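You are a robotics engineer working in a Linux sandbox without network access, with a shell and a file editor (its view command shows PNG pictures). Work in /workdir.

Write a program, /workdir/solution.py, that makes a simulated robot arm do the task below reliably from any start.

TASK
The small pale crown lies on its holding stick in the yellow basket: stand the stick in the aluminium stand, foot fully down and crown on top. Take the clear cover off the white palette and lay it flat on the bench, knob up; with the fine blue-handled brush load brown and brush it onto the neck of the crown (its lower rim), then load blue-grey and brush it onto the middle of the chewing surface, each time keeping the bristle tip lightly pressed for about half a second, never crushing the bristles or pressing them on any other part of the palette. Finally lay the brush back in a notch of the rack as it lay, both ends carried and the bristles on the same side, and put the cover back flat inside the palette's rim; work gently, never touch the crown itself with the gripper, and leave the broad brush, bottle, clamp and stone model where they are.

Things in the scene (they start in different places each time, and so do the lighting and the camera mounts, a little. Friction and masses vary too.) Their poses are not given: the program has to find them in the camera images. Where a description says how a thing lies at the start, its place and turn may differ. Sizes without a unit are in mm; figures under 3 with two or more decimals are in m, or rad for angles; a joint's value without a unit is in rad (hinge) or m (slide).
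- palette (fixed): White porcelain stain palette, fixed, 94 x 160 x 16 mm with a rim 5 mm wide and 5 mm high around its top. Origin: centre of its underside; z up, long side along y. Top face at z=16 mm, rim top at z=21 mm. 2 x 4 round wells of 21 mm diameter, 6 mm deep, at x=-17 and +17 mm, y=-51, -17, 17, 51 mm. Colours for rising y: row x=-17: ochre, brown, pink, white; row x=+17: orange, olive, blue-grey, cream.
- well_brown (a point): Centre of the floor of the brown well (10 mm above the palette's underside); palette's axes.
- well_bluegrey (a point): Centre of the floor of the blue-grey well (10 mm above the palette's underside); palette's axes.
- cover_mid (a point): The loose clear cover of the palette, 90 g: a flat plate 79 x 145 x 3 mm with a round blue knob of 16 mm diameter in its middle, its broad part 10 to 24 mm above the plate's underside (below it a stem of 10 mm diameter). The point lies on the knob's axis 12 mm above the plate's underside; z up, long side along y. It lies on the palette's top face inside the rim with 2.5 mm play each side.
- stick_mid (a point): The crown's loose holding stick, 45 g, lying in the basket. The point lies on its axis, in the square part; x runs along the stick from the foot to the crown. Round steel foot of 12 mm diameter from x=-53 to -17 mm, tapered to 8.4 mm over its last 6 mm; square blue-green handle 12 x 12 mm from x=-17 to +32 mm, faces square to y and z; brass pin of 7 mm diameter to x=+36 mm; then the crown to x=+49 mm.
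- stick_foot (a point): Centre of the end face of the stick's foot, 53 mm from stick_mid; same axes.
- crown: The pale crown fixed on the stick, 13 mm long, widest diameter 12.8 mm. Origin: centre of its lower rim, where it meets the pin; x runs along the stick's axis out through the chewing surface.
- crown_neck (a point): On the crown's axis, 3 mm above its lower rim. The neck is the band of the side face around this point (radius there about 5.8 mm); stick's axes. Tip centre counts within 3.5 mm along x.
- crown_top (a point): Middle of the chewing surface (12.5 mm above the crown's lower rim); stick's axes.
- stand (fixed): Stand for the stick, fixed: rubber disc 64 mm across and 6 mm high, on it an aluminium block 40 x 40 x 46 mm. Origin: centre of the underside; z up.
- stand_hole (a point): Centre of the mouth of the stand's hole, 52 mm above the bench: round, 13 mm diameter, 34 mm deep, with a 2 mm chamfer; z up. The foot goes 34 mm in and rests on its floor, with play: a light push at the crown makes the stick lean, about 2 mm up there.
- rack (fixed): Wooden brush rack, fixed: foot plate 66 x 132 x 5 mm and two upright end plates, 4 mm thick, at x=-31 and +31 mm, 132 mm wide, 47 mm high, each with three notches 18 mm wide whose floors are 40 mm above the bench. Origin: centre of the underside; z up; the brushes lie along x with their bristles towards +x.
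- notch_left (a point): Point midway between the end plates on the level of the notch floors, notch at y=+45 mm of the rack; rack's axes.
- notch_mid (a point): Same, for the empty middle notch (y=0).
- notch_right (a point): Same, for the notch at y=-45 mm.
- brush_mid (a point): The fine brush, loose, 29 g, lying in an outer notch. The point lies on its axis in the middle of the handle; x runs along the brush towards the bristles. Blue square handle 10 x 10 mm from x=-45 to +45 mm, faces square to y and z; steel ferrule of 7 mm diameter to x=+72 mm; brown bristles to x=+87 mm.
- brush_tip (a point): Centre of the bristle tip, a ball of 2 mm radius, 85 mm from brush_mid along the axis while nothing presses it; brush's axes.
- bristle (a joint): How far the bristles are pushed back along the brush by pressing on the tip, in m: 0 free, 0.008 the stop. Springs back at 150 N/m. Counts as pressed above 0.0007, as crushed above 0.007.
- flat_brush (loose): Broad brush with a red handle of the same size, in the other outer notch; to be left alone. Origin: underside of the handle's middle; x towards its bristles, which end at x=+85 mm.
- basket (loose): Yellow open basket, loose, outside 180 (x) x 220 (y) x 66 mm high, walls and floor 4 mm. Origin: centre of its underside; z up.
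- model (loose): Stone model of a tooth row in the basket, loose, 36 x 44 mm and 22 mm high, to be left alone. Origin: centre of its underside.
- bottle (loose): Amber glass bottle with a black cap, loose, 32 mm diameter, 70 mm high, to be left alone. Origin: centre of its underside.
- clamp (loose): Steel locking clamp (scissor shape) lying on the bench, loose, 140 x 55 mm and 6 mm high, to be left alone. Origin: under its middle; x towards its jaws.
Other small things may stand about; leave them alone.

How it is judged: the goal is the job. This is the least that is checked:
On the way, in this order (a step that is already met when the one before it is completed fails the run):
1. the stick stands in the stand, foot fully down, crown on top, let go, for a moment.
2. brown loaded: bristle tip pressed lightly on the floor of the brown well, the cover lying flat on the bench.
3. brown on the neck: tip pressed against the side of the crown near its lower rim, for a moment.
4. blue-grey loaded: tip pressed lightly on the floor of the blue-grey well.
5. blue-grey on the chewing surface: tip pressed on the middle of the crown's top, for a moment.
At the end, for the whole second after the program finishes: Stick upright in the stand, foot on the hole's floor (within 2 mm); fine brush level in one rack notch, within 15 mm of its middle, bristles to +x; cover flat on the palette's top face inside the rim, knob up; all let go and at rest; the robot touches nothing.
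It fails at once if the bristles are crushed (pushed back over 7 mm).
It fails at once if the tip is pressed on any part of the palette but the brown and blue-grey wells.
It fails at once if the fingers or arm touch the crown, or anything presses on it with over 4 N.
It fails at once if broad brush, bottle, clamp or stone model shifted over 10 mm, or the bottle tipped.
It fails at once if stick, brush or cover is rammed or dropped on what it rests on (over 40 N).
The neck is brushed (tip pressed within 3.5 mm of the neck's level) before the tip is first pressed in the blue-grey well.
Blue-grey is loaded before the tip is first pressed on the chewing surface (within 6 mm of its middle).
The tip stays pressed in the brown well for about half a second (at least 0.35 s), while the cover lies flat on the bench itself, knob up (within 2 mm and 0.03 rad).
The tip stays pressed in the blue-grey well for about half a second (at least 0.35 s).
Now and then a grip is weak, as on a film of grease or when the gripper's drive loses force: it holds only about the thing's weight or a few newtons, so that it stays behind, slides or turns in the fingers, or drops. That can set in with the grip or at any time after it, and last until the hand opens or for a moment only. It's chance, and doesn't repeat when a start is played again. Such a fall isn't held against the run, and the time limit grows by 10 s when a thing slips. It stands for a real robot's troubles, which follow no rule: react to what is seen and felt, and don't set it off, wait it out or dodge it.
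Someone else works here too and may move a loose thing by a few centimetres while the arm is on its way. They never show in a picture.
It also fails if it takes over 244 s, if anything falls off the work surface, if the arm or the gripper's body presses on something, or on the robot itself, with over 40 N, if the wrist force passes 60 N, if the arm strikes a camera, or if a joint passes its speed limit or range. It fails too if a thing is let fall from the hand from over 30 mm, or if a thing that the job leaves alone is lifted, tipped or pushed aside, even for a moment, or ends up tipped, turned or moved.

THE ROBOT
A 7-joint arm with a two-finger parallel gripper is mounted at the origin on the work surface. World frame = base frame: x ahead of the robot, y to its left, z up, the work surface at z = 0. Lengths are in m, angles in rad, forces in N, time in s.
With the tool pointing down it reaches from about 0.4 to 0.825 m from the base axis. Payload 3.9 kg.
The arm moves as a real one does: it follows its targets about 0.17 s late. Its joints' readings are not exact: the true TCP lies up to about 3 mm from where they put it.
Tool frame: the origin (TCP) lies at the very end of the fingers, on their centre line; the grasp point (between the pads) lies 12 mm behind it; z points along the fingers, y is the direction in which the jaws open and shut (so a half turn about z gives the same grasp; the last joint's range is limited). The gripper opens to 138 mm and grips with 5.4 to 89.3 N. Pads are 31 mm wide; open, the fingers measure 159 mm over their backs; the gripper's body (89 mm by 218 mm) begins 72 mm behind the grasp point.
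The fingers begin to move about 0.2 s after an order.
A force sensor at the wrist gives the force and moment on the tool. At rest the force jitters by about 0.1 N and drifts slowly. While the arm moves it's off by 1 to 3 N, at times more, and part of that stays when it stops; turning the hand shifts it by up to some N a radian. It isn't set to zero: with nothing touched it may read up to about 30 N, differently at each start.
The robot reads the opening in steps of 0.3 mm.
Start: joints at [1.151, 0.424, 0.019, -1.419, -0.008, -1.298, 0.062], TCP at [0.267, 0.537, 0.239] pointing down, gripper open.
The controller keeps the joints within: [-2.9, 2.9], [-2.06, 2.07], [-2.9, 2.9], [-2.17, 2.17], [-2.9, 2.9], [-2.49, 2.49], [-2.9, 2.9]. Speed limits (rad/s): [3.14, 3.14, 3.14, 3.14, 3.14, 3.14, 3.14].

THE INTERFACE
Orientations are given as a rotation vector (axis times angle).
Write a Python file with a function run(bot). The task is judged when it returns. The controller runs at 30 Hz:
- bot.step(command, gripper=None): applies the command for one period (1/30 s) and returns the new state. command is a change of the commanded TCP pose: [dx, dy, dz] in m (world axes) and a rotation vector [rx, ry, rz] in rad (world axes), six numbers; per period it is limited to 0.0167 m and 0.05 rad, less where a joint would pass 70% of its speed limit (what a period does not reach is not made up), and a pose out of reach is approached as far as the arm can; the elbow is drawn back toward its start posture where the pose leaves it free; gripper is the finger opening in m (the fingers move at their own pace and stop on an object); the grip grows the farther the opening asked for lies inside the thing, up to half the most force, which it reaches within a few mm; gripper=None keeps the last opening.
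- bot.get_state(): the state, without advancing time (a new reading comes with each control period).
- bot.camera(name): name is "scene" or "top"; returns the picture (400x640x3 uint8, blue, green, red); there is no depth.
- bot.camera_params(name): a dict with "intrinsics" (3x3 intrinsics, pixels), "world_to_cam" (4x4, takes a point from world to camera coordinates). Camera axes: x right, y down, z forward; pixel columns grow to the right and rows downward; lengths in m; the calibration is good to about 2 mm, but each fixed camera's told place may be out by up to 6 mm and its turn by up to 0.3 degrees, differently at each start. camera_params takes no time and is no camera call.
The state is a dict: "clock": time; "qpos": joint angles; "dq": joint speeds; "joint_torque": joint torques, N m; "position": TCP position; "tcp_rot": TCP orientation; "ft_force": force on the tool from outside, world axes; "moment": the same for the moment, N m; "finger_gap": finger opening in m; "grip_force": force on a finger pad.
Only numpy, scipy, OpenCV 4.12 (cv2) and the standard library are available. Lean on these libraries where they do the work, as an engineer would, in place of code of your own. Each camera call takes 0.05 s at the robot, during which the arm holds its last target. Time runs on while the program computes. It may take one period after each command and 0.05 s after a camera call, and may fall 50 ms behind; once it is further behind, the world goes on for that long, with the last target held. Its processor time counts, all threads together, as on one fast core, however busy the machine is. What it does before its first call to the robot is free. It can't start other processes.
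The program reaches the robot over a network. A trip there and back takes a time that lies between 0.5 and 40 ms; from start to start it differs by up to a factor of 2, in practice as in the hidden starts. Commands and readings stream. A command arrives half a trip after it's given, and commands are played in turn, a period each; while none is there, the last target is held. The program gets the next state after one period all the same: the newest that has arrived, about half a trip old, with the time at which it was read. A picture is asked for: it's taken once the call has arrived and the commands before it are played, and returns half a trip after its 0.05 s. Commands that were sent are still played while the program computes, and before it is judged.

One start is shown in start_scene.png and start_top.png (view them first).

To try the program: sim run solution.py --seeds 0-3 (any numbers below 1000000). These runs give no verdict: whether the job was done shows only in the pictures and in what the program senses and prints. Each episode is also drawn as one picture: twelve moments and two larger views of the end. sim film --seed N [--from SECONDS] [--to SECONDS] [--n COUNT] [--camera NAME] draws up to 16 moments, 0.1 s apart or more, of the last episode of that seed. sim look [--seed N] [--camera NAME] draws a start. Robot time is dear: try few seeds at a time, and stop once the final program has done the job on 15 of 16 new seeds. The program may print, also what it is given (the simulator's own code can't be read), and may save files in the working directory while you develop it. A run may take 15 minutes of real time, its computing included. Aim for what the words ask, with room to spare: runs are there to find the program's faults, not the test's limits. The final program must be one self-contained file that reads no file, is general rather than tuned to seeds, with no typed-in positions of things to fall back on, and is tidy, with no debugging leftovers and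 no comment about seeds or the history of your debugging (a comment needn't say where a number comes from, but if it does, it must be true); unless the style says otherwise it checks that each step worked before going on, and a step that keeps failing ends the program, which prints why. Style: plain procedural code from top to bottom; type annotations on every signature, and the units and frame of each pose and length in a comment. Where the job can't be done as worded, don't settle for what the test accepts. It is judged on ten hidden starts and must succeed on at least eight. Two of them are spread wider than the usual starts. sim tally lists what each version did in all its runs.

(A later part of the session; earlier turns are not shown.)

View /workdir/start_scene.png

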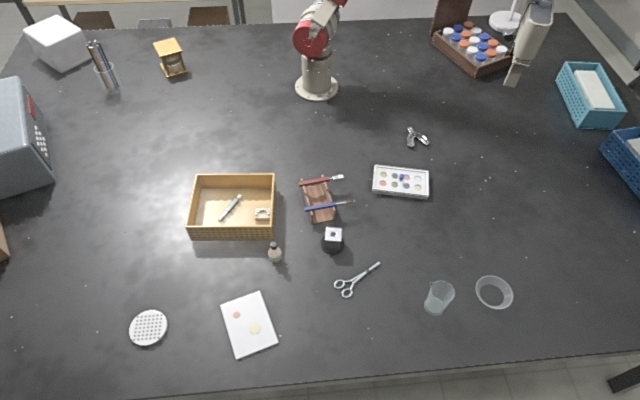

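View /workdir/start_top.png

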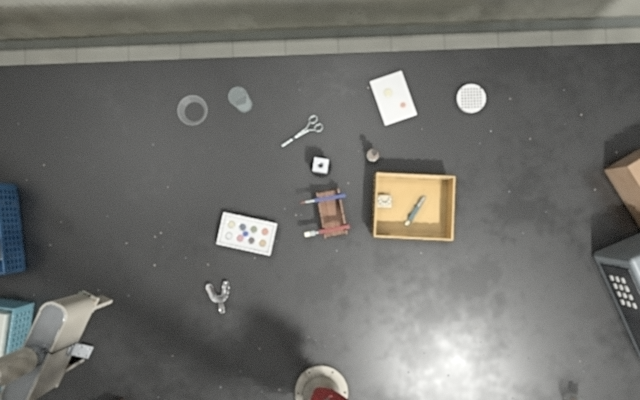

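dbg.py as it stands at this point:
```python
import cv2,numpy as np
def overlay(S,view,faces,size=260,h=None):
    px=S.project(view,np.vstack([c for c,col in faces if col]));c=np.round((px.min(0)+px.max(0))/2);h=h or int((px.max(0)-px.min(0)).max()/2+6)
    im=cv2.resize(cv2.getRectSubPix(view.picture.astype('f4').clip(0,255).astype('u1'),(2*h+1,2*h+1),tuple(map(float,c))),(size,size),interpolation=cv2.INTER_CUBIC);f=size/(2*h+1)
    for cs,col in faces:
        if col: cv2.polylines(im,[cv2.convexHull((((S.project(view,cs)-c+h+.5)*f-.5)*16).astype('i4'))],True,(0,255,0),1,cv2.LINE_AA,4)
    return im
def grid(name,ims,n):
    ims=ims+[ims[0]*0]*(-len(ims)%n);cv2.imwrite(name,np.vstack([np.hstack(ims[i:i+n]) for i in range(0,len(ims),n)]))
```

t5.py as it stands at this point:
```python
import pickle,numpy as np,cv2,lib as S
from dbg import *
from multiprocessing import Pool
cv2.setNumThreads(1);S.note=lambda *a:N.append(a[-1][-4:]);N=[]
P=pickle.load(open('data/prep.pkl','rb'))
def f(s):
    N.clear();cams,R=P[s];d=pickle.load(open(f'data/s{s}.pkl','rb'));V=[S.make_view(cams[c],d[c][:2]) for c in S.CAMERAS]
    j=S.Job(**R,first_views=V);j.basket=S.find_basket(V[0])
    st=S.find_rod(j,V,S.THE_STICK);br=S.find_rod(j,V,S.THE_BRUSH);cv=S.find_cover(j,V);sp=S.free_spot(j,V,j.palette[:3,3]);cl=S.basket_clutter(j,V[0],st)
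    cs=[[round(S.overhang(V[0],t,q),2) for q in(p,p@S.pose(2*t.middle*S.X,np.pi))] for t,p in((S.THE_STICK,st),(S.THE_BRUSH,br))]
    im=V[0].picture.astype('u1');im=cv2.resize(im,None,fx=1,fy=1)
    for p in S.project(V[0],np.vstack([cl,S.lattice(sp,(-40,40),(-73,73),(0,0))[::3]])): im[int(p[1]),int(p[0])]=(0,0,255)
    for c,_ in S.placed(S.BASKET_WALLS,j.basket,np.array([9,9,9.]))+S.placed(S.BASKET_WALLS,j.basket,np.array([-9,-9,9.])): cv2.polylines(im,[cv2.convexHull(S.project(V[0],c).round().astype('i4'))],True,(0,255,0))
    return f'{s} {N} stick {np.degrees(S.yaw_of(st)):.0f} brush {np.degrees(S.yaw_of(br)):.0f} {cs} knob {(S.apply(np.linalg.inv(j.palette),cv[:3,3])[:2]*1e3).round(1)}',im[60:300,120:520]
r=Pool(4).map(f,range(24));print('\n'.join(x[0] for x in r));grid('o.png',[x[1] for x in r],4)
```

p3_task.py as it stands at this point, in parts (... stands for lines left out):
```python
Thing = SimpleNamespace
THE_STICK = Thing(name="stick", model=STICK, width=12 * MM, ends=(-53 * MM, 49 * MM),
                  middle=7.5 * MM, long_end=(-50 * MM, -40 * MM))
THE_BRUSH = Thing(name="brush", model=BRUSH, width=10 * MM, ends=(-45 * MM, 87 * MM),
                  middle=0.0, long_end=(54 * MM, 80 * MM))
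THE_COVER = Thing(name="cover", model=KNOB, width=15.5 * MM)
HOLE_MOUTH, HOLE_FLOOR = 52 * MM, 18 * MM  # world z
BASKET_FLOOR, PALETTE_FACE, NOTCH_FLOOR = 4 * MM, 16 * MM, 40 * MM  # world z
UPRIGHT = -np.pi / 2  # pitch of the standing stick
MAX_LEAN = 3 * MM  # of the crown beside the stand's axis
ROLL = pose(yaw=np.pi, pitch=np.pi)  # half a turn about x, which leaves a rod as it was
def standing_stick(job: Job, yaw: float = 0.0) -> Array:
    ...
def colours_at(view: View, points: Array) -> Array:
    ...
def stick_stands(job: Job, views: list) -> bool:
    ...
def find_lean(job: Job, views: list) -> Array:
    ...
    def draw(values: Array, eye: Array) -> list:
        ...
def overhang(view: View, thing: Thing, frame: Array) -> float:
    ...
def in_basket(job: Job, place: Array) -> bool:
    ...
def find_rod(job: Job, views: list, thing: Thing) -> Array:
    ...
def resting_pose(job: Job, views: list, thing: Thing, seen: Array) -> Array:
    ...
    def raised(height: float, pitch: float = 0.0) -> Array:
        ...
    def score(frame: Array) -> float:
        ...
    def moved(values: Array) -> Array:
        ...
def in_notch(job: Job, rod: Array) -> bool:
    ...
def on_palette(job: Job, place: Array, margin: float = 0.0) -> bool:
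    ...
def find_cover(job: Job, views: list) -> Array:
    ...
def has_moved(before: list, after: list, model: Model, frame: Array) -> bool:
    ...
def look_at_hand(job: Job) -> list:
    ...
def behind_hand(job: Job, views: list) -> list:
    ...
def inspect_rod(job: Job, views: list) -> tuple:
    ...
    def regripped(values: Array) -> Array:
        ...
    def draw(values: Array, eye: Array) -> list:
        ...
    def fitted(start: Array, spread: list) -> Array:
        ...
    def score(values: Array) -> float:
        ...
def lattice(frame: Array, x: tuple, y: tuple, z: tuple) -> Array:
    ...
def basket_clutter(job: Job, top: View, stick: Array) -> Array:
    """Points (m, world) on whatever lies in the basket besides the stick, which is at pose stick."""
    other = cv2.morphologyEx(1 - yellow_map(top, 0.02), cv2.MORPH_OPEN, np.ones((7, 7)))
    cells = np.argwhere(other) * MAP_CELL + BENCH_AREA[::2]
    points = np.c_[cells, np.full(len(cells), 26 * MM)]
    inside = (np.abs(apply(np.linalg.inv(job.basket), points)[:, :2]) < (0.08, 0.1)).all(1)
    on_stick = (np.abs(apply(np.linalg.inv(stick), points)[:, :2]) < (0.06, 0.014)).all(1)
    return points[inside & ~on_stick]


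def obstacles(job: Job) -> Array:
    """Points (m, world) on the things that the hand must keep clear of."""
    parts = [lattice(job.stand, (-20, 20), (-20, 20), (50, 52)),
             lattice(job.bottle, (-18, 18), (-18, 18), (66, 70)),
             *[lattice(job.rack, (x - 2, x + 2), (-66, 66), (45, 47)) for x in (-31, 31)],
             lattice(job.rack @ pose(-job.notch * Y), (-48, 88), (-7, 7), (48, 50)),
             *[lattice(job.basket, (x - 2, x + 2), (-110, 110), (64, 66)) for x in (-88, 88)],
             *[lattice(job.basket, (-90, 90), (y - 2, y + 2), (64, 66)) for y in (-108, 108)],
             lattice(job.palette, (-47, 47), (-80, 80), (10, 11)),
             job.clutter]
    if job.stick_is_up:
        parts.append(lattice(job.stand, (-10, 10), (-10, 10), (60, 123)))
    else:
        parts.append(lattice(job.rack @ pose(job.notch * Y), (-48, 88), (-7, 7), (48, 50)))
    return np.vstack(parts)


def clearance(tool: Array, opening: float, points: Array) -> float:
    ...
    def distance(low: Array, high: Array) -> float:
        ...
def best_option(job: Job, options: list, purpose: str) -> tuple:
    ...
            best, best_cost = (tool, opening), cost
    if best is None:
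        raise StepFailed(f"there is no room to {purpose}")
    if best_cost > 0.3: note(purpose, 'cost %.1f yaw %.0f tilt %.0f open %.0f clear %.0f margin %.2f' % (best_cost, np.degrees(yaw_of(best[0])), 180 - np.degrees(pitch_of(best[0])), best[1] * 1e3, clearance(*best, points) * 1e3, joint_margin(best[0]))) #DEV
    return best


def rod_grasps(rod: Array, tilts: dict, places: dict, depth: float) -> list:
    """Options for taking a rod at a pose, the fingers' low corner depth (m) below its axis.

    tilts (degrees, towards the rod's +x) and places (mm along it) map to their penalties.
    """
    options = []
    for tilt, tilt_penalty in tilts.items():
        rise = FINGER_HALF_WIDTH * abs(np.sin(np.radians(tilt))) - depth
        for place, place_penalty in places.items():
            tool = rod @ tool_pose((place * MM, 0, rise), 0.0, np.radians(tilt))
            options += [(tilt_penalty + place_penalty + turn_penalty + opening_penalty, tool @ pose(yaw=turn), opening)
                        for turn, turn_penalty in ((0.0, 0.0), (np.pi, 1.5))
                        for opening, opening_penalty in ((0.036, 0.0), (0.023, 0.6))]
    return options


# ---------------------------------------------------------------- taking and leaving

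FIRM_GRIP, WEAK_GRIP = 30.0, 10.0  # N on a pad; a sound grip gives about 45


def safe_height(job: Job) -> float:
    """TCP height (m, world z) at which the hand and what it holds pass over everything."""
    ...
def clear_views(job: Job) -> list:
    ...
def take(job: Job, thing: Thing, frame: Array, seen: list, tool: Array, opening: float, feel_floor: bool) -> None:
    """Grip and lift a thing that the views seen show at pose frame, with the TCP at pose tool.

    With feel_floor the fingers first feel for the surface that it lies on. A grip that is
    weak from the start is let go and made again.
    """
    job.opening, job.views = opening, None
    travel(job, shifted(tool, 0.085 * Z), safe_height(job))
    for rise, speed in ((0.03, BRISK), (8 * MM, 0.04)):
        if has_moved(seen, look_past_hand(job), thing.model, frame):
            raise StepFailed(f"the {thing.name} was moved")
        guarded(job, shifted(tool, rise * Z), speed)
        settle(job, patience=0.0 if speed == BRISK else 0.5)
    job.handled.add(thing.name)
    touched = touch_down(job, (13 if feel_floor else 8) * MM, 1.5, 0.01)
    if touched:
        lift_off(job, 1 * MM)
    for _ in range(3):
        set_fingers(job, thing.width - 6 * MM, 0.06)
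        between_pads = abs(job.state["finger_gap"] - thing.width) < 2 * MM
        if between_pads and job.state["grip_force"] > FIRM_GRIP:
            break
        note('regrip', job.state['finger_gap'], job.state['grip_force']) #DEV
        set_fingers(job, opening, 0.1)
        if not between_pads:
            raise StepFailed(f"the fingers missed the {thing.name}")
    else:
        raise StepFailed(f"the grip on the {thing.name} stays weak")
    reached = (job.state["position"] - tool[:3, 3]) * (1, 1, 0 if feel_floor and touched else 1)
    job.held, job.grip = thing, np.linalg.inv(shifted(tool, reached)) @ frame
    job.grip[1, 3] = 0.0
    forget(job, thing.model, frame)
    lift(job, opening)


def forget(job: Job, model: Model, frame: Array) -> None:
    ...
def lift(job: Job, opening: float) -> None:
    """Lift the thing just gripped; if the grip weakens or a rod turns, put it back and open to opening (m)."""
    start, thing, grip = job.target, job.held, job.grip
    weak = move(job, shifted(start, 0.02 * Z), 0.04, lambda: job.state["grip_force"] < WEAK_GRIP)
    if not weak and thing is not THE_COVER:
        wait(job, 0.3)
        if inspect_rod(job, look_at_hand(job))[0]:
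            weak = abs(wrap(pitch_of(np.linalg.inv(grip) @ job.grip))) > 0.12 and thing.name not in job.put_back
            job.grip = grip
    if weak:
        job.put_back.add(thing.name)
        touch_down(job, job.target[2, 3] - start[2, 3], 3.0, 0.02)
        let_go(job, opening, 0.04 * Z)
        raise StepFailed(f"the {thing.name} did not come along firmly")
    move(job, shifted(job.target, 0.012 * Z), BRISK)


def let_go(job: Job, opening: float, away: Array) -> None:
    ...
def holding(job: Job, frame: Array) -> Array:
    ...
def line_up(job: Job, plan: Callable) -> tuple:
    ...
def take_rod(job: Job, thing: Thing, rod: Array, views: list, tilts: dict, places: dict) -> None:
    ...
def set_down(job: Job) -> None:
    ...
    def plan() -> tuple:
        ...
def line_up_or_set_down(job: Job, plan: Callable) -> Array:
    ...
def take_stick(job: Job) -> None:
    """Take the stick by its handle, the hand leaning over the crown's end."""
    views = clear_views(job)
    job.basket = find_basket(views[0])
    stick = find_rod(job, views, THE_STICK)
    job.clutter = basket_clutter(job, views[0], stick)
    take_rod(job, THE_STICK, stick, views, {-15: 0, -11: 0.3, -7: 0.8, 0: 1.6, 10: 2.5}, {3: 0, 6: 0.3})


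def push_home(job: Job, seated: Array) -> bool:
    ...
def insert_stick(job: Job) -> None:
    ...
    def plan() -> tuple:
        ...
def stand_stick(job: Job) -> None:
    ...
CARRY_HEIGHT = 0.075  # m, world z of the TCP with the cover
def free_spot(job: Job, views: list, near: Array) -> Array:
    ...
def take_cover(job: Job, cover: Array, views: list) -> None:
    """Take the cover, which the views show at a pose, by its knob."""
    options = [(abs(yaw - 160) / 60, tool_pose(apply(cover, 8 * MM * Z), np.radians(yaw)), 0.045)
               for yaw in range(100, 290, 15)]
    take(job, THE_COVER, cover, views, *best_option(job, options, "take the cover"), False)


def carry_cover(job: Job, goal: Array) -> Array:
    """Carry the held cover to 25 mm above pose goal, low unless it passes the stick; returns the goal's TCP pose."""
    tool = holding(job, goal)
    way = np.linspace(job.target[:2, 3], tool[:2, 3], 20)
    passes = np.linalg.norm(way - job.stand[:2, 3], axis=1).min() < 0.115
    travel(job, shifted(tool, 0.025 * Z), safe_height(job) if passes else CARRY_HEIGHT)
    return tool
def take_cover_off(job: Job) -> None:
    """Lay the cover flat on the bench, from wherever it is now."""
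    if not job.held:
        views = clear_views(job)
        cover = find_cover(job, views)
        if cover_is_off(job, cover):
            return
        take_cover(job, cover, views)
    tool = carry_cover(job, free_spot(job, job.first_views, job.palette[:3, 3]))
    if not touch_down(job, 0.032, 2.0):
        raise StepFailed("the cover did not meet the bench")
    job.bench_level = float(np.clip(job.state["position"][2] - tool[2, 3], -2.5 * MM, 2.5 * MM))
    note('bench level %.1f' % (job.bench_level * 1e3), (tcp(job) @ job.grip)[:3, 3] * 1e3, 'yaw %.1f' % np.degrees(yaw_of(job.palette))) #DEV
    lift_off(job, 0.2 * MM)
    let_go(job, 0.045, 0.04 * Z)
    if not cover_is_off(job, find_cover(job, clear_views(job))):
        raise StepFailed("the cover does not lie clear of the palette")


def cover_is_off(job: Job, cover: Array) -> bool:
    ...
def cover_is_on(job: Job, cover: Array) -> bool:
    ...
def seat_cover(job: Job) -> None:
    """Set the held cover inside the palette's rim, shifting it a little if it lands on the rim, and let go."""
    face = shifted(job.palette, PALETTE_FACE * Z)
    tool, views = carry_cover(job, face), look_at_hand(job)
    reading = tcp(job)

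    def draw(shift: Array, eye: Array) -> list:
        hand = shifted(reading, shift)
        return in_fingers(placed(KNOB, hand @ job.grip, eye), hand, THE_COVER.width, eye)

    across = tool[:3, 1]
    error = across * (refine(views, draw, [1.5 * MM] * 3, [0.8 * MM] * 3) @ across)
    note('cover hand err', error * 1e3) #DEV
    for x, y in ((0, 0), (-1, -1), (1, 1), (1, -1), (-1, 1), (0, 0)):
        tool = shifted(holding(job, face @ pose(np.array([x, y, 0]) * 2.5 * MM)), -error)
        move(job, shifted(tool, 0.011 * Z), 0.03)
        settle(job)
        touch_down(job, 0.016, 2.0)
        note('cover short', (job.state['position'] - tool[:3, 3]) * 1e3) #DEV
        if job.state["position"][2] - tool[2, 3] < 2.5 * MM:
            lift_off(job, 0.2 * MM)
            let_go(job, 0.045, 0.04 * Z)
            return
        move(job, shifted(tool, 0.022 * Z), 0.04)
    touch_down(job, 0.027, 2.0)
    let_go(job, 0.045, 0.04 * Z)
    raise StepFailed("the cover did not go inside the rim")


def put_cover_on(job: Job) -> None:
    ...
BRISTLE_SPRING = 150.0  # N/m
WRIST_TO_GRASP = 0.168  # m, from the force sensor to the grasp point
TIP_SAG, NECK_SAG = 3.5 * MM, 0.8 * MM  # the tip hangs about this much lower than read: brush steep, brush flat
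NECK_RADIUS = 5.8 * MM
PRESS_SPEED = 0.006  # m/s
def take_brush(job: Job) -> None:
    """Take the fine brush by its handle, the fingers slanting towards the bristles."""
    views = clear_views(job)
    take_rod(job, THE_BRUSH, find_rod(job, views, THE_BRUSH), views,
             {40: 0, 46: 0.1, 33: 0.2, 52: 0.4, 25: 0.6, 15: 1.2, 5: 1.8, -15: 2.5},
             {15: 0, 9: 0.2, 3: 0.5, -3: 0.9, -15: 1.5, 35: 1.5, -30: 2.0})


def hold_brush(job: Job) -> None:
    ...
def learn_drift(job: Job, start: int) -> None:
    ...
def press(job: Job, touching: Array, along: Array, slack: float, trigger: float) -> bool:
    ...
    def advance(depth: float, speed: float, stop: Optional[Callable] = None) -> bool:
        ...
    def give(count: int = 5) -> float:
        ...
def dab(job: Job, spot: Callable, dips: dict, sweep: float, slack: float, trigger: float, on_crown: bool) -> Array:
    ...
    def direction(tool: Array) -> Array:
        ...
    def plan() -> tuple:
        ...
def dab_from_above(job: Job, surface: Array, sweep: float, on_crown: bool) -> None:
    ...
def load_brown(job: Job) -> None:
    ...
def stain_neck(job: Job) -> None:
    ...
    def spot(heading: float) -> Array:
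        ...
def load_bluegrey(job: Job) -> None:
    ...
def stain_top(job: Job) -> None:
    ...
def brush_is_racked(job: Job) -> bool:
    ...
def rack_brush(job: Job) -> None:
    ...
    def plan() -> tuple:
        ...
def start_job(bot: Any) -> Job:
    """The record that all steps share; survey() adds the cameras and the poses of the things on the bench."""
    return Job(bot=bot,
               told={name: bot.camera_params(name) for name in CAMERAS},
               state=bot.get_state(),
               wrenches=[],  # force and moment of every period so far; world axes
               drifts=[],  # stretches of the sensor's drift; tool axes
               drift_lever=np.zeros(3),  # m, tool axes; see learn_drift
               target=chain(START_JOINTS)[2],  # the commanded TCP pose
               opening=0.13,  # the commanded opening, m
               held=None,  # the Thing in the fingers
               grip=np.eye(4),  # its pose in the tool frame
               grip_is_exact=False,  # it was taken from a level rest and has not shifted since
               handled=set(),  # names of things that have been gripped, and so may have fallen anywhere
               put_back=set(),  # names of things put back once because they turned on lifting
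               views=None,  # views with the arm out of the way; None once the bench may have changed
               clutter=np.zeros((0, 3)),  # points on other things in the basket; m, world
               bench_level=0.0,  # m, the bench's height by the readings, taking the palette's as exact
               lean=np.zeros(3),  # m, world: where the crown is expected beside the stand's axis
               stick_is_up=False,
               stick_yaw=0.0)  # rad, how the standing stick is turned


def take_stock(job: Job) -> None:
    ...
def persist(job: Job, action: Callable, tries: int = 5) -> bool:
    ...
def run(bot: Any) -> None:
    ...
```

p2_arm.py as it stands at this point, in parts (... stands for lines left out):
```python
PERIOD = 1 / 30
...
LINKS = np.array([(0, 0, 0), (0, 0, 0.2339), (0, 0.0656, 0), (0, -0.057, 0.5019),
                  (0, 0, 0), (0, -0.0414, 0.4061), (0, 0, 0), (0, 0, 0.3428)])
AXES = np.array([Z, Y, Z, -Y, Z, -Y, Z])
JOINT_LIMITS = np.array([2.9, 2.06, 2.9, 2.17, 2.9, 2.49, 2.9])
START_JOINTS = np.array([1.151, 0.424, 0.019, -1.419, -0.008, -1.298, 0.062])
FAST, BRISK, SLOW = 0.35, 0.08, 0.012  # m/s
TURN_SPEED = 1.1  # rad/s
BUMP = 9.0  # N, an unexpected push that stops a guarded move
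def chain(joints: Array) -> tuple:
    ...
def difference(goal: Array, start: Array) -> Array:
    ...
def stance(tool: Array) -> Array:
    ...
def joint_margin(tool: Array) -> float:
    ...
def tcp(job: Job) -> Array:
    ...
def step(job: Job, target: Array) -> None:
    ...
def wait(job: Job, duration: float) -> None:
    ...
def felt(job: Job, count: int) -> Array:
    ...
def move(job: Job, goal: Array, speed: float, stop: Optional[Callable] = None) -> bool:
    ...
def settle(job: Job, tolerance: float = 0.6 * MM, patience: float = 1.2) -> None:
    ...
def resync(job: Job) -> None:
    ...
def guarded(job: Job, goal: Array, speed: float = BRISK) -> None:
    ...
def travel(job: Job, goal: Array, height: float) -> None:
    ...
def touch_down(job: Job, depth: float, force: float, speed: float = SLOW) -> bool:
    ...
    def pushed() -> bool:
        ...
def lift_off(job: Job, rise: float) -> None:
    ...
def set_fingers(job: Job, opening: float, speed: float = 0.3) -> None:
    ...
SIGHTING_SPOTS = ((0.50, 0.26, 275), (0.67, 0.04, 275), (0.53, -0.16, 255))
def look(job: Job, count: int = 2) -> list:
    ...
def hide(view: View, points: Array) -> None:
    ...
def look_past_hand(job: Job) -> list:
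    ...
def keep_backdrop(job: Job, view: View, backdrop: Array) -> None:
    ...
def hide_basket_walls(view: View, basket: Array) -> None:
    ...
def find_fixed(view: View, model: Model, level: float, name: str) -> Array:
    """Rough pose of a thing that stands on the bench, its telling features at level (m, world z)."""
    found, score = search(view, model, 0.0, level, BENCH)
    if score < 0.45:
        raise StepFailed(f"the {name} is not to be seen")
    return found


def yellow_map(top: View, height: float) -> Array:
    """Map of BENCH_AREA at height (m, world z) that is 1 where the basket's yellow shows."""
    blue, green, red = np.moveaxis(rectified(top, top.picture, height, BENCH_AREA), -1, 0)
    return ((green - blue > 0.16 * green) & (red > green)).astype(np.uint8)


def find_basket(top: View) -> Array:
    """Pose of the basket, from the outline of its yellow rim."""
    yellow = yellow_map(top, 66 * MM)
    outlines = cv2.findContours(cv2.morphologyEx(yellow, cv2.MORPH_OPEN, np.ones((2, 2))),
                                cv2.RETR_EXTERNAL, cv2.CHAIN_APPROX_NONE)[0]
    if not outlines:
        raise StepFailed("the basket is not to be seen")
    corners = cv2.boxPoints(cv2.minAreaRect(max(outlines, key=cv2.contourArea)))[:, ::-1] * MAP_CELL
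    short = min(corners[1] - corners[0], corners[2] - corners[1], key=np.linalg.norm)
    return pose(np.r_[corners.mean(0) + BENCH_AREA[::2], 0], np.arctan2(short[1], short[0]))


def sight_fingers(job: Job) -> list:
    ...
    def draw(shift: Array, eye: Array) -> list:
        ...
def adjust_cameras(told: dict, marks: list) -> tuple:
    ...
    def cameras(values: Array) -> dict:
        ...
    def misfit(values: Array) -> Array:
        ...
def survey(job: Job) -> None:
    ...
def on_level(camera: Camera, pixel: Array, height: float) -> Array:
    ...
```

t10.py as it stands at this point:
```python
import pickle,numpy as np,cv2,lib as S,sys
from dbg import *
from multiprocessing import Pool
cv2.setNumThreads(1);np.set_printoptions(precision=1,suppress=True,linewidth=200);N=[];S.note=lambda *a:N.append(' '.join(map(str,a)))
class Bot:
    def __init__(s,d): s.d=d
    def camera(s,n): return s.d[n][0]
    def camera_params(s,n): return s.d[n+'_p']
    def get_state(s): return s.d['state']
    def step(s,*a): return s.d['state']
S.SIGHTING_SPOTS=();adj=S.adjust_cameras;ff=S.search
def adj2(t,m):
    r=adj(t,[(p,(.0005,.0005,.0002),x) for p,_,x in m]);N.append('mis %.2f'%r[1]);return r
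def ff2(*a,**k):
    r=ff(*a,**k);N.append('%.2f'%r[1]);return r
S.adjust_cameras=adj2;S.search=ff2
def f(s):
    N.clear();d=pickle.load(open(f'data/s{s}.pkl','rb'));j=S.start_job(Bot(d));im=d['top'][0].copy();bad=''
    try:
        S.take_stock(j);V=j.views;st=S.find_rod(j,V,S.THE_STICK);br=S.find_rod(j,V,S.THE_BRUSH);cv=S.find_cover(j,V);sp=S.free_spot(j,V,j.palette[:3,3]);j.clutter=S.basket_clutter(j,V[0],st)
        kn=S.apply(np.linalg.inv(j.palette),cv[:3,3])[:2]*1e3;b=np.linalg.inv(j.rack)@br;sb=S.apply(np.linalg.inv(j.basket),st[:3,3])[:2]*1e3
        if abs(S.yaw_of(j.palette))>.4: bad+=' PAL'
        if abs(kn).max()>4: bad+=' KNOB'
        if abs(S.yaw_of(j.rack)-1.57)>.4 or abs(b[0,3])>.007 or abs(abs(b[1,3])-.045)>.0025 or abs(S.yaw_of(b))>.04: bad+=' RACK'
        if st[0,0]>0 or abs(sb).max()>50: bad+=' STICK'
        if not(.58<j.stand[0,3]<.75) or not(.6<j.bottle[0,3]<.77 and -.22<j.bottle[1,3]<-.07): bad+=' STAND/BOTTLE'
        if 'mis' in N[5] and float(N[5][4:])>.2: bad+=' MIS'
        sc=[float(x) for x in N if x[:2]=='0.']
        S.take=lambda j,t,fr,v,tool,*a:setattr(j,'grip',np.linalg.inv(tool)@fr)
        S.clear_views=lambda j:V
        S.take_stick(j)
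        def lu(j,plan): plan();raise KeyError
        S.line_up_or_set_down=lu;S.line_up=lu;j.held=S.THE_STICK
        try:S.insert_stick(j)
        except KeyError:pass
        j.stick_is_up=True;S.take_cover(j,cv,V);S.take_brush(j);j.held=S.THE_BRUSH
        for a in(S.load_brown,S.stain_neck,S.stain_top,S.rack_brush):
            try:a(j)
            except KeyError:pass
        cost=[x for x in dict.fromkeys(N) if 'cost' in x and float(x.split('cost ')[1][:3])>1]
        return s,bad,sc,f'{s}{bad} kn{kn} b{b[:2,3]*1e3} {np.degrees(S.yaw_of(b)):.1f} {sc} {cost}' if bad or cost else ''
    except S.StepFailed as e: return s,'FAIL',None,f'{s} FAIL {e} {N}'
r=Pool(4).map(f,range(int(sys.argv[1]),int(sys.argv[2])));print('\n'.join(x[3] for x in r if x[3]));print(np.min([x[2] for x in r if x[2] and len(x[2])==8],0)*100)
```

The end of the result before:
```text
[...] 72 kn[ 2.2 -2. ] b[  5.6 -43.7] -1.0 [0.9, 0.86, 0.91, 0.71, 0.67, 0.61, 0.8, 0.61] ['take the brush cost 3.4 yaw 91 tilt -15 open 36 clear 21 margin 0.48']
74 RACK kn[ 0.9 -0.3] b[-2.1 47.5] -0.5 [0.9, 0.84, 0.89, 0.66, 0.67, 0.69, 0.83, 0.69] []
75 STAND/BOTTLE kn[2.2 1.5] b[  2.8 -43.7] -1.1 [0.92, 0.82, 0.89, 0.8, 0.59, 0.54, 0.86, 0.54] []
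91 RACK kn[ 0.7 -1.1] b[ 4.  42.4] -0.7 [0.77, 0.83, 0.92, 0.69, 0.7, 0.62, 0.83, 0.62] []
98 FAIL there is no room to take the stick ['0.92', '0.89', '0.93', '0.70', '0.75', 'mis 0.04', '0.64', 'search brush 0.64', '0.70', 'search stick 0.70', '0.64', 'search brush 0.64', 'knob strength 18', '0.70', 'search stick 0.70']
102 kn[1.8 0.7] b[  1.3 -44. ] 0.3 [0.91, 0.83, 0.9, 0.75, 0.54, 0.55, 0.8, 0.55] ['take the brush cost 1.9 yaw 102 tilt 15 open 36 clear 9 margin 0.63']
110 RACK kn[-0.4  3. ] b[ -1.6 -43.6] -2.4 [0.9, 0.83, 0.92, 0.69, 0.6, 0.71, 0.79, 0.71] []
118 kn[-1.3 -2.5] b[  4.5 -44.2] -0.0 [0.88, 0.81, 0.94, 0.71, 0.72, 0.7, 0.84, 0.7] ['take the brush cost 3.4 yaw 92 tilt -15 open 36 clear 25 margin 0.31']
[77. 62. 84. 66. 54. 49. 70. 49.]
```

```bash
cd /workdir; python3 - <<'E'
import pickle,cv2,numpy as np
from dbg import grid
ims=[]
for s in(68,70,98,75,29,37,72,118,45,39,17,91):
    d=pickle.load(open(f'data/s{s}.pkl','rb'));im=cv2.resize(d['top'][0][110:290,260:520],None,fx=2,fy=2,interpolation=cv2.INTER_CUBIC);cv2.putText(im,str(s),(5,20),0,.7,(0,255,255),2);ims.append(im)
grid('o.png',ims,3)
E
```

View /workdir/o.png

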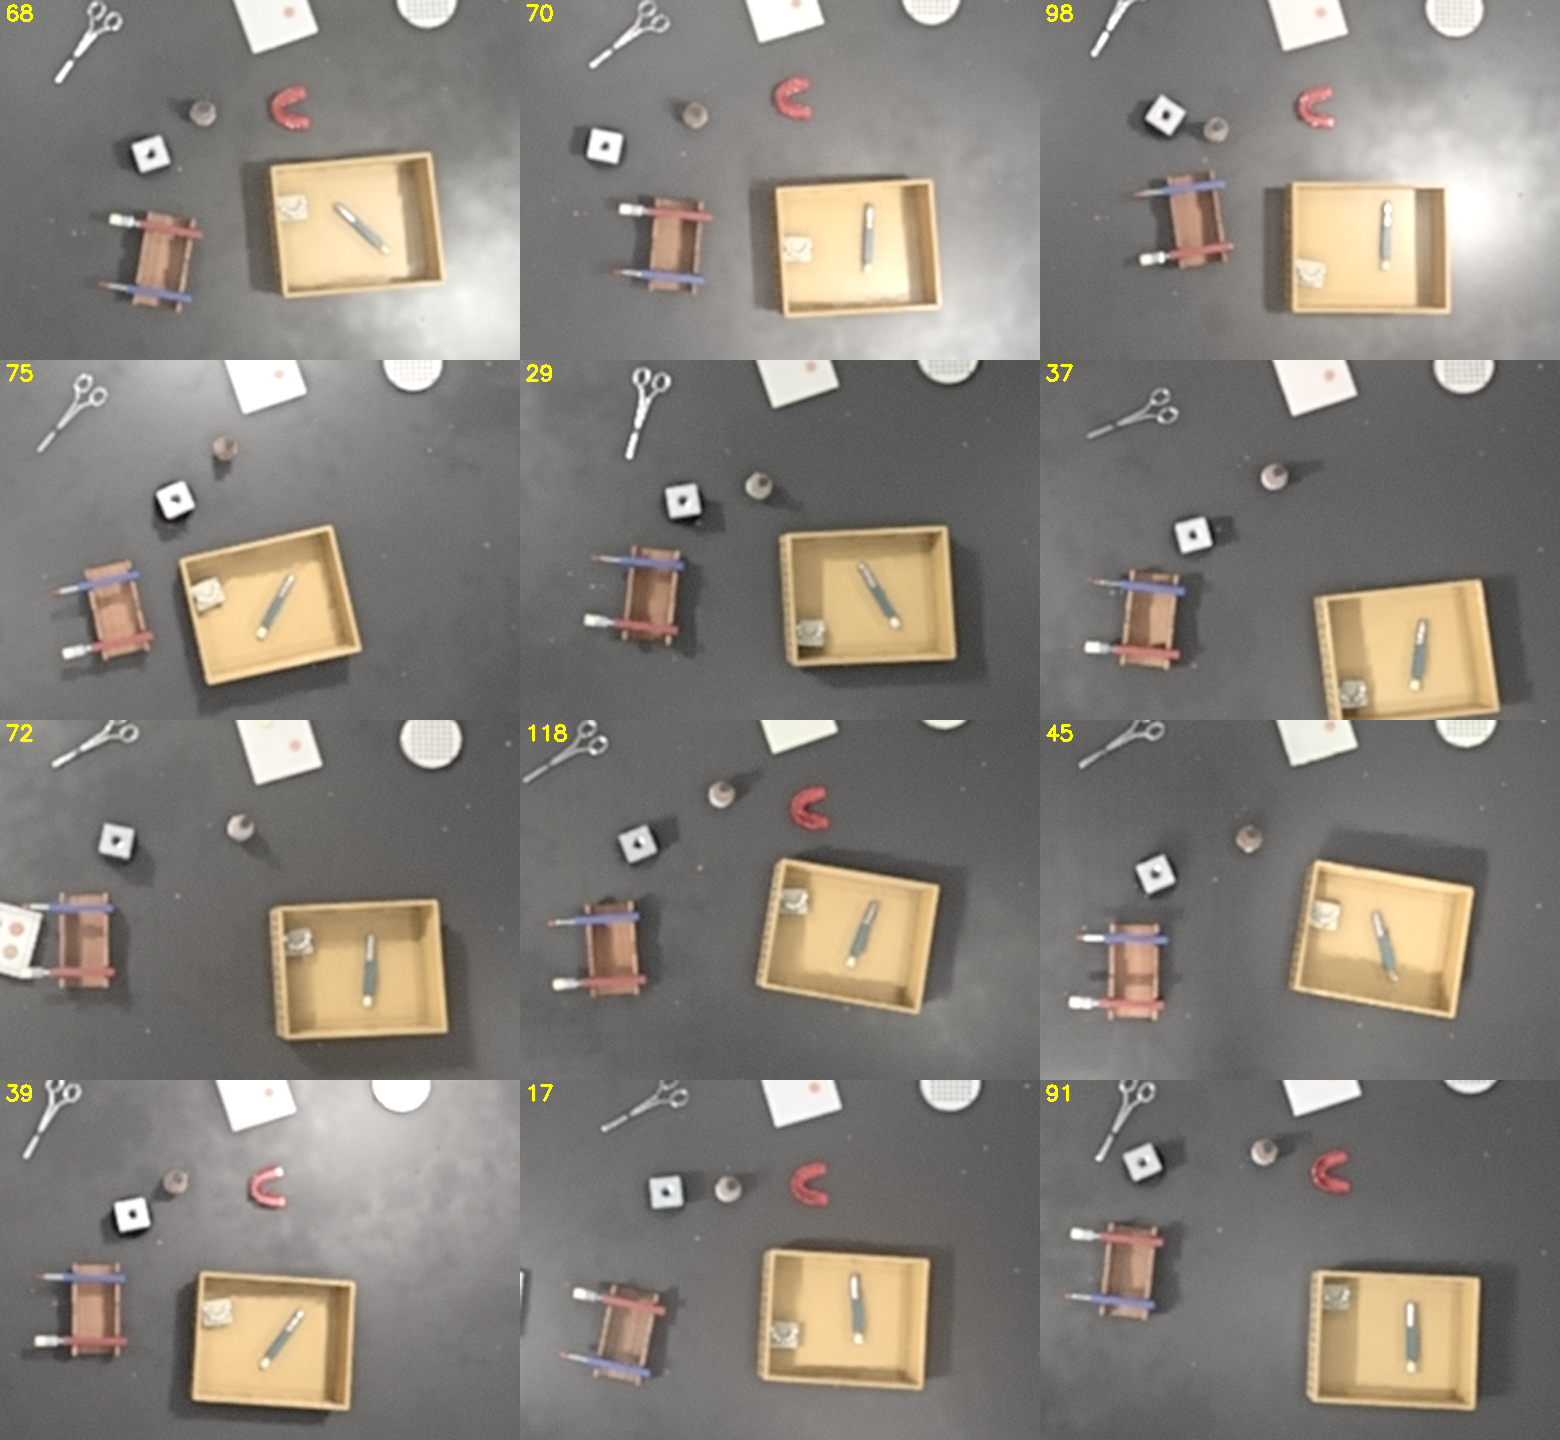

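```bash
cd /workdir; python3 - <<'E'
s=open('p3_task.py').read()
def between(a,b,new):
    global s
    i=s.index(a);k=s.index(b,i);s=s[:i]+new+s[k:]
def rep(a,b):
    global s
    assert a in s,a
    s=s.replace(a,b)
rep('''    other = cv2.morphologyEx(1 - yellow_map(top, 0.02), cv2.MORPH_OPEN, np.ones((7, 7)))
''','''    yellow = np.clip(400 * yellowness(top, 0.02), 0, 255).astype(np.uint8)
    paler = yellow < 0.6 * cv2.medianBlur(yellow, 31)
    other = cv2.morphologyEx(paler.view(np.uint8), cv2.MORPH_OPEN, np.ones((7, 7)))
''')
between('def rod_grasps','# ---------------------------------------------------------------- taking','''def rod_grasps(rod: Array, tilts: dict, places: dict, depth: float) -> list:
    """Options for taking a rod at a pose, the fingers' low corner depth (m) below its axis.

    places (mm along the rod) map to a penalty; tilts (degrees, towards the rod's +x) map to two,
    for the hand's bracket facing +x and facing -x.
    """
    options = []
    for tilt, penalties in tilts.items():
        rise = FINGER_HALF_WIDTH * abs(np.sin(np.radians(tilt))) - depth
        for place, place_penalty in places.items():
            tool = rod @ tool_pose((place * MM, 0, rise), 0.0, np.radians(tilt))
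            options += [(penalty + place_penalty + opening_penalty, tool @ pose(yaw=turn), opening)
                        for turn, penalty in zip((0.0, np.pi), penalties)
                        for opening, opening_penalty in ((0.036, 0.0), (0.023, 0.6))]
    return options


''')
rep("views, {-15: 0, -11: 0.3, -7: 0.8, 0: 1.6, 10: 2.5}, {3: 0, 6: 0.3})","views,\n             {-15: (0, 1.5), -11: (0.3, 1.8), -7: (0.8, 2.3), 0: (1.6, 3), 10: (3, 3)}, {3: 0, 6: 0.3})")
rep('''             {40: 0, 46: 0.1, 33: 0.2, 52: 0.4, 25: 0.6, 15: 1.2, 5: 1.8, -15: 2.5},
             {15: 0, 9: 0.2, 3: 0.5, -3: 0.9, -15: 1.5, 35: 1.5, -30: 2.0})''','''             {40: (0, 1.5), 46: (0.1, 1.6), 33: (0.2, 1), 52: (0.4, 2), 58: (0.8, 2.5), 25: (0.6, 1),
              15: (1.3, 1), 7: (1.6, 1.2), 0: (1.9, 1.3), -8: (2.4, 1.7), -16: (3, 2.2)},
             {15: 0, 9: 0.1, 6: 0.2, 3: 0.3, -3: 0.6, -9: 1.0, -18: 1.5, 35: 1.5, -30: 2.0})''')
rep('''             job.clutter]
''','''             job.clutter]
    if job.cover_on_bench is not None:
        parts.append(lattice(job.cover_on_bench, (-8, 8), (-8, 8), (22, 24)))
''')
rep('''    take(job, THE_COVER, cover, views, *best_option(job, options, "take the cover"), False)
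''','''    take(job, THE_COVER, cover, views, *best_option(job, options, "take the cover"), False)
    if on_palette(job, cover[:3, 3]):
        move(job, shifted(job.target, beside_palette(job)), BRISK)


def beside_palette(job: Job) -> Array:
    """Shift (m, world) that gets the cover out from under brushes that may overhang the palette."""
    away = (job.palette - job.rack)[:3, 3]
    return 0.035 * away / np.linalg.norm(away)
''')
rep('''    job.opening, job.views = opening, None
''','''    job.opening, job.views = opening, None
''')
rep('''    options = [(abs(yaw - 160) / 60''','''    job.cover_on_bench = None
    options = [(abs(yaw - 160) / 60''')
rep("move(job, shifted(start, 0.02 * Z), 0.04,","move(job, shifted(start, (0.013 if thing is THE_COVER else 0.02) * Z), 0.04,")
rep("    move(job, shifted(job.target, 0.012 * Z), BRISK)\n","")
rep('''        if cover_is_off(job, cover):
            return
''','''        if cover_is_off(job, cover):
            job.cover_on_bench = cover
            return
''')
rep('''    if not cover_is_off(job, find_cover(job, clear_views(job))):
''','''    job.cover_on_bench = find_cover(job, clear_views(job))
    if not cover_is_off(job, job.cover_on_bench):
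''')
rep('''        views = clear_views(job)
        take_cover(job, shifted(find_cover(job, views), job.bench_level * Z), views)''','''        take_cover(job, shifted(job.cover_on_bench, job.bench_level * Z), clear_views(job))''')
rep("tool, views = carry_cover(job, face), look_at_hand(job)","tool, views = carry_cover(job, shifted(face, beside_palette(job))), look_at_hand(job)")
rep('''        move(job, shifted(tool, 0.011 * Z), 0.03)
        settle(job)
        touch_down(job, 0.016, 2.0)
''','''        move(job, shifted(tool, 0.012 * Z + beside_palette(job)), BRISK)
        move(job, shifted(tool, 0.012 * Z), 0.05)
        settle(job)
        touch_down(job, 0.017, 2.0, 0.01)
''')
rep('''        move(job, shifted(tool, 0.022 * Z), 0.04)
    touch_down(job, 0.027, 2.0)
''','''        move(job, shifted(tool, 0.013 * Z), 0.04)
    touch_down(job, 0.018, 2.0)
''')
rep("((0, 0), (-1, -1), (1, 1), (1, -1), (-1, 1), (0, 0))","((0, 0), (-1, -1), (1, 1), (1, -1), (-1, 1))")
rep("               bench_level=0.0,","               cover_on_bench=None,  # its pose while it lies there\n               bench_level=0.0,")
open('p3_task.py','w').write(s)
s=open('p2_arm.py').read()
between('def yellow_map','def find_basket','''def yellowness(top: View, height: float) -> Array:
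    """Map of BENCH_AREA at height (m, world z): 0 where it is grey, about 0.35 on the basket's yellow."""
    blue, green, red = np.moveaxis(rectified(top, top.picture, height, BENCH_AREA), -1, 0)
    return (np.minimum(green, red) - blue) / (green + 1)


''')
rep("yellow = yellow_map(top, 66 * MM)","yellow = (yellowness(top, 66 * MM) > 0.16).view(np.uint8)")
open('p2_arm.py','w').write(s)
s=open('t10.py').read()
rep("S.take_cover(j,cv,V)","S.move=lambda *a:0;S.take_cover(j,cv,V);j.cover_on_bench=sp")
rep("bad+=' STAND/BOTTLE'","bad+=f' STAND/BOTTLE {j.bottle[:2,3]*1e3}'")
rep("        S.take_stick(j)\n","        S.take_stick(j)\n        if not 100<len(j.clutter)<400: bad+=f' CLUT{len(j.clutter)}'\n        if np.linalg.norm(sb)>25: bad+=' BASKET'\n")
rep(">1]",">.9]")
open('t10.py','w').write(s)
E
cat p1_vision.py p2_arm.py p3_task.py > lib.py;OMP_NUM_THREADS=1 python3 t10.py 0 120 | sed 's/\[0\.[0-9., ]*\]//'
```

```text
0 CLUT96 BASKET kn[2.7 0. ] b[ 3.7 44.4] 0.2  []
1 BASKET kn[-0.7  0.5] b[  3.3 -46.1] -1.5  []
2 BASKET kn[ 2.  -0.8] b[ -0.9 -42.9] -1.6  []
3 BASKET kn[-0.  -1.5] b[ 0.3 46.4] -0.8  []
4 BASKET kn[2.2 0.2] b[  2.5 -44.2] -0.6  []
5 BASKET kn[ 0.4 -2.6] b[-0.1 44.5] -1.6  []
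6 BASKET kn[2.2 0.7] b[-2.1 44.9] 0.1  []
7 BASKET kn[-0.8  1.1] b[ 4.2 45.5] 1.6  []
8 BASKET kn[1.7 0.8] b[  2.8 -46.1] -0.1  []
9 BASKET kn b[ -1.1 -43.2] 1.3 [0.92, 0.87, 0.92, 0.69, 0.69, 0.63, 0.85, 0.63] ['take the brush cost 1.1 yaw -82 tilt -15 open 36 clear 19 margin 0.42']
10 BASKET kn[ 1.  -1.6] b[-1.8 45. ] 1.4  []
11 BASKET kn[1.1 1.8] b[ 1.2 45.2] -0.2  []
13 BASKET kn[-0.1 -0.2] b[ -2.9 -43.1] 0.9  []
15 BASKET kn[1.1 0.2] b[-0.8 45.6] 0.7  []
16 BASKET kn[ 1. -0.] b[  3.1 -45.5] -0.5  []
17 RACK BASKET kn[ 1.2 -1.4] b[ 2.3 42.1] -1.4  []
18 BASKET kn[ 3.5 -0.2] b[ 1.7 45.2] -0.1  []
19 BASKET kn b[-0.6 44.8] 1.9 [0.91, 0.9, 0.93, 0.71, 0.75, 0.64, 0.83, 0.64] []
20 BASKET kn[ 1.3 -0.1] b[ -2.3 -45. ] -1.2  []
22 BASKET kn[-0.4  1.2] b[  1.  -45.7] 0.3  []
24 CLUT85 kn[ 1.6 -0.6] b[  1.5 -44.5] -1.2  []
25 BASKET kn[-1.5  0.5] b[ -1.4 -45.2] -1.8  []
26 BASKET kn b[ 1.8 46.4] -0.5 [0.92, 0.88, 0.93, 0.77, 0.7, 0.59, 0.79, 0.59] []
27 BASKET kn[2.3 0.7] b[ 2.  45.4] -0.9  []
28 BASKET kn[-2.   0.6] b[ -3.3 -44.6] -1.2  []
29 BASKET kn[-0.7 -1.8] b[  4.3 -43.7] -0.4  ['take the brush cost 2.4 yaw -98 tilt 8 open 36 clear 9 margin 0.37']
30 BASKET kn[1.5 2.5] b[ -3.6 -44.8] 0.1  ['take the brush cost 1.1 yaw -84 tilt -15 open 36 clear 18 margin 0.37']
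32 CLUT86 BASKET kn[1.9 0.2] b[ 1.6 44.7] 0.2  []
33 kn[ 0.1 -0.2] b[ -0.2 -45.5] -0.1  ['take the brush cost 1.2 yaw 96 tilt 58 open 36 clear 10 margin 0.67']
34 BASKET kn b[ 3.  45.4] 0.0 [0.89, 0.8, 0.92, 0.75, 0.73, 0.58, 0.75, 0.58] []
35 BASKET kn[-0.1 -0.7] b[-3.9 45.2] -1.2  []
36 BASKET kn[-0.2  0.4] b[  4.1 -44.6] -0.7  []
37 BASKET kn[-1.   0.8] b[  0.5 -44.4] 0.2  ['take the brush cost 1.5 yaw -97 tilt 0 open 36 clear 12 margin 0.30']
38 BASKET kn[1.7 0.1] b[-1.  45.4] 0.2  []
39 BASKET kn b[  1.4 -43.2] -2.1 [0.92, 0.86, 0.9, 0.74, 0.65, 0.64, 0.86, 0.64] ['take the brush cost 1.5 yaw -92 tilt 0 open 36 clear 15 margin 0.38']
40 BASKET kn[2.  1.4] b[-0.2 45.1] 0.3  []
41 RACK kn[1.1 0.3] b[ -1.4 -45.1] -2.4  []
42 BASKET kn[-0.8  2.4] b[  1.8 -45.3] 0.3  []
43 BASKET kn[-0.8  0.1] b[ 0.4 46.7] -1.0  []
44 CLUT96 BASKET kn[-0.9  0.9] b[ -2.  -43.8] -1.5  []
45 BASKET kn[-0.1  0.6] b[ -0.5 -45.8] -0.9  ['take the brush cost 1.9 yaw 88 tilt 58 open 36 clear 8 margin 0.49']
46 BASKET kn[ 2.9 -1.4] b[-0.  43.3] -0.4  []
47 BASKET kn[ 3.2 -2.5] b[-0.7 47.3] 0.1  []
49 CLUT94 BASKET kn[ 1.3 -2.3] b[-3.  44.8] -1.2  []
51 BASKET kn[ 0.9 -2.1] b[  3.  -44.2] -0.4  []
53 BASKET kn[-0.8  0.9] b[ 1.8 45.4] 0.0  []
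54 BASKET kn[-0.6  0.8] b[ 4.4 45.4] 0.2  []
55 BASKET kn[1.1 1.4] b[  1.  -45.4] 0.2  []
57 BASKET kn[ 1.9 -1.1] b[-1.4 43.8] -0.2  []
58 BASKET kn[ 3.2 -1.5] b[ 3.5 46.5] -1.1  []
59 BASKET kn[-0.7 -2.4] b[-1.6 45. ] -1.1  []
60 BASKET kn[-0.2  0.6] b[ -1.6 -45. ] -0.4  []
61 BASKET kn[-0.1  1.5] b[  4.2 -43.5] -0.8  []
65 BASKET kn[2.  1.2] b[  0.2 -44. ] -0.5  []
67 BASKET kn[ 2.6 -1.4] b[ 1.4 44.3] -1.1  []
68 BASKET kn[1.4 1.5] b[-2.3 45.3] 1.3  []
69 BASKET kn b[ -3.3 -44.5] -1.3 [0.93, 0.85, 0.93, 0.7, 0.78, 0.67, 0.76, 0.67] []
70 BASKET kn b[-0.8 44.2] -1.7 [0.92, 0.89, 0.93, 0.67, 0.73, 0.68, 0.63, 0.68] []
71 BASKET kn[-0.1 -2.9] b[ -0.4 -45.1] -2.1  []
72 BASKET kn[ 2.2 -2. ] b[  5.6 -43.7] -1.0  ['take the brush cost 1.6 yaw -89 tilt 0 open 36 clear 12 margin 0.49']
73 BASKET kn[-1.  -0.2] b[ 1.2 45.2] -1.6  []
74 RACK BASKET kn[ 0.9 -0.3] b[-2.1 47.5] -0.5  []
75 STAND/BOTTLE [475. -15.] kn[2.2 1.5] b[  2.8 -43.7] -1.1  []
76 BASKET kn[-0.9  0.2] b[-4.7 44.6] 0.9  []
77 BASKET kn[ 1.1 -1.7] b[  1.2 -45.2] -2.1  []
78 CLUT96 kn[-0.2  0.1] b[ 2.9 44.7] 0.7  []
82 BASKET kn[-0.6  1.3] b[  0.2 -44.4] -0.8  []
83 BASKET kn[ 0.4 -0.7] b[ 1.9 45.1] 2.0  []
86 CLUT97 BASKET kn[ 1.3 -0.2] b[ 3.2 46.1] 0.5  []
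87 BASKET kn[ 0.  -1.3] b[ -3.2 -45.7] 0.3  []
88 BASKET kn[-0.2  0.3] b[ -1.3 -42.8] -0.7  []
89 BASKET kn[ 0.8 -0.2] b[  1.8 -44.7] -0.4  []
91 RACK CLUT56 BASKET kn[ 0.7 -1.1] b[ 4.  42.4] -0.7  []
95 BASKET kn[1.1 0.5] b[ 0.7 44.4] 0.9  []
96 BASKET kn[ 1.1 -0.5] b[  0.2 -46. ] 0.2  []
97 CLUT96 kn[-2.6 -0.3] b[-3.5 44. ] -0.7  []
98 BASKET kn[-0.8  0.8] b[ -5.1 -45.6] -2.2  []
99 BASKET kn[ 0.3 -0.2] b[ 5.9 44.1] 1.3  []
100 BASKET kn[2.8 0.1] b[  4.7 -44.2] -0.5  []
101 BASKET kn b[ -1.8 -46.5] -0.2 [0.86, 0.86, 0.93, 0.72, 0.71, 0.69, 0.85, 0.69] []
102 BASKET kn[1.8 0.7] b[  1.3 -44. ] 0.3  ['take the brush cost 1.3 yaw -78 tilt -7 open 36 clear 12 margin 0.57']
103 BASKET kn[ 1.2 -0.6] b[ -0.8 -45.7] 0.5  []
105 BASKET kn[ 0.4 -1.2] b[ 1.1 45.9] 1.3  []
106 CLUT69 BASKET kn[ 2.3 -3.5] b[ 2.9 44.6] -0.4  []
107 BASKET kn[-0.3  0.6] b[ -0.4 -44.2] 1.4  []
109 BASKET kn[2.  0.1] b[ 2.  43.7] -1.4  []
110 RACK BASKET kn[-0.4  3. ] b[ -1.6 -43.6] -2.4  []
113 BASKET kn[1.2 2.4] b[ 3.1 46.2] 0.4  []
115 BASKET kn[-2.  -0.7] b[ -0.8 -45.5] -0.8  []
117 BASKET kn[1.2 0.1] b[  1.7 -45.2] -2.0  []
118 BASKET kn[-1.3 -2.5] b[  4.5 -44.2] -0.0  ['take the brush cost 1.6 yaw -88 tilt 0 open 36 clear 14 margin 0.33']
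119 BASKET kn[ 3.1 -1.4] b[  0.2 -45.9] 0.8  []
[77. 62. 84. 66. 54. 49. 63. 49.]
```

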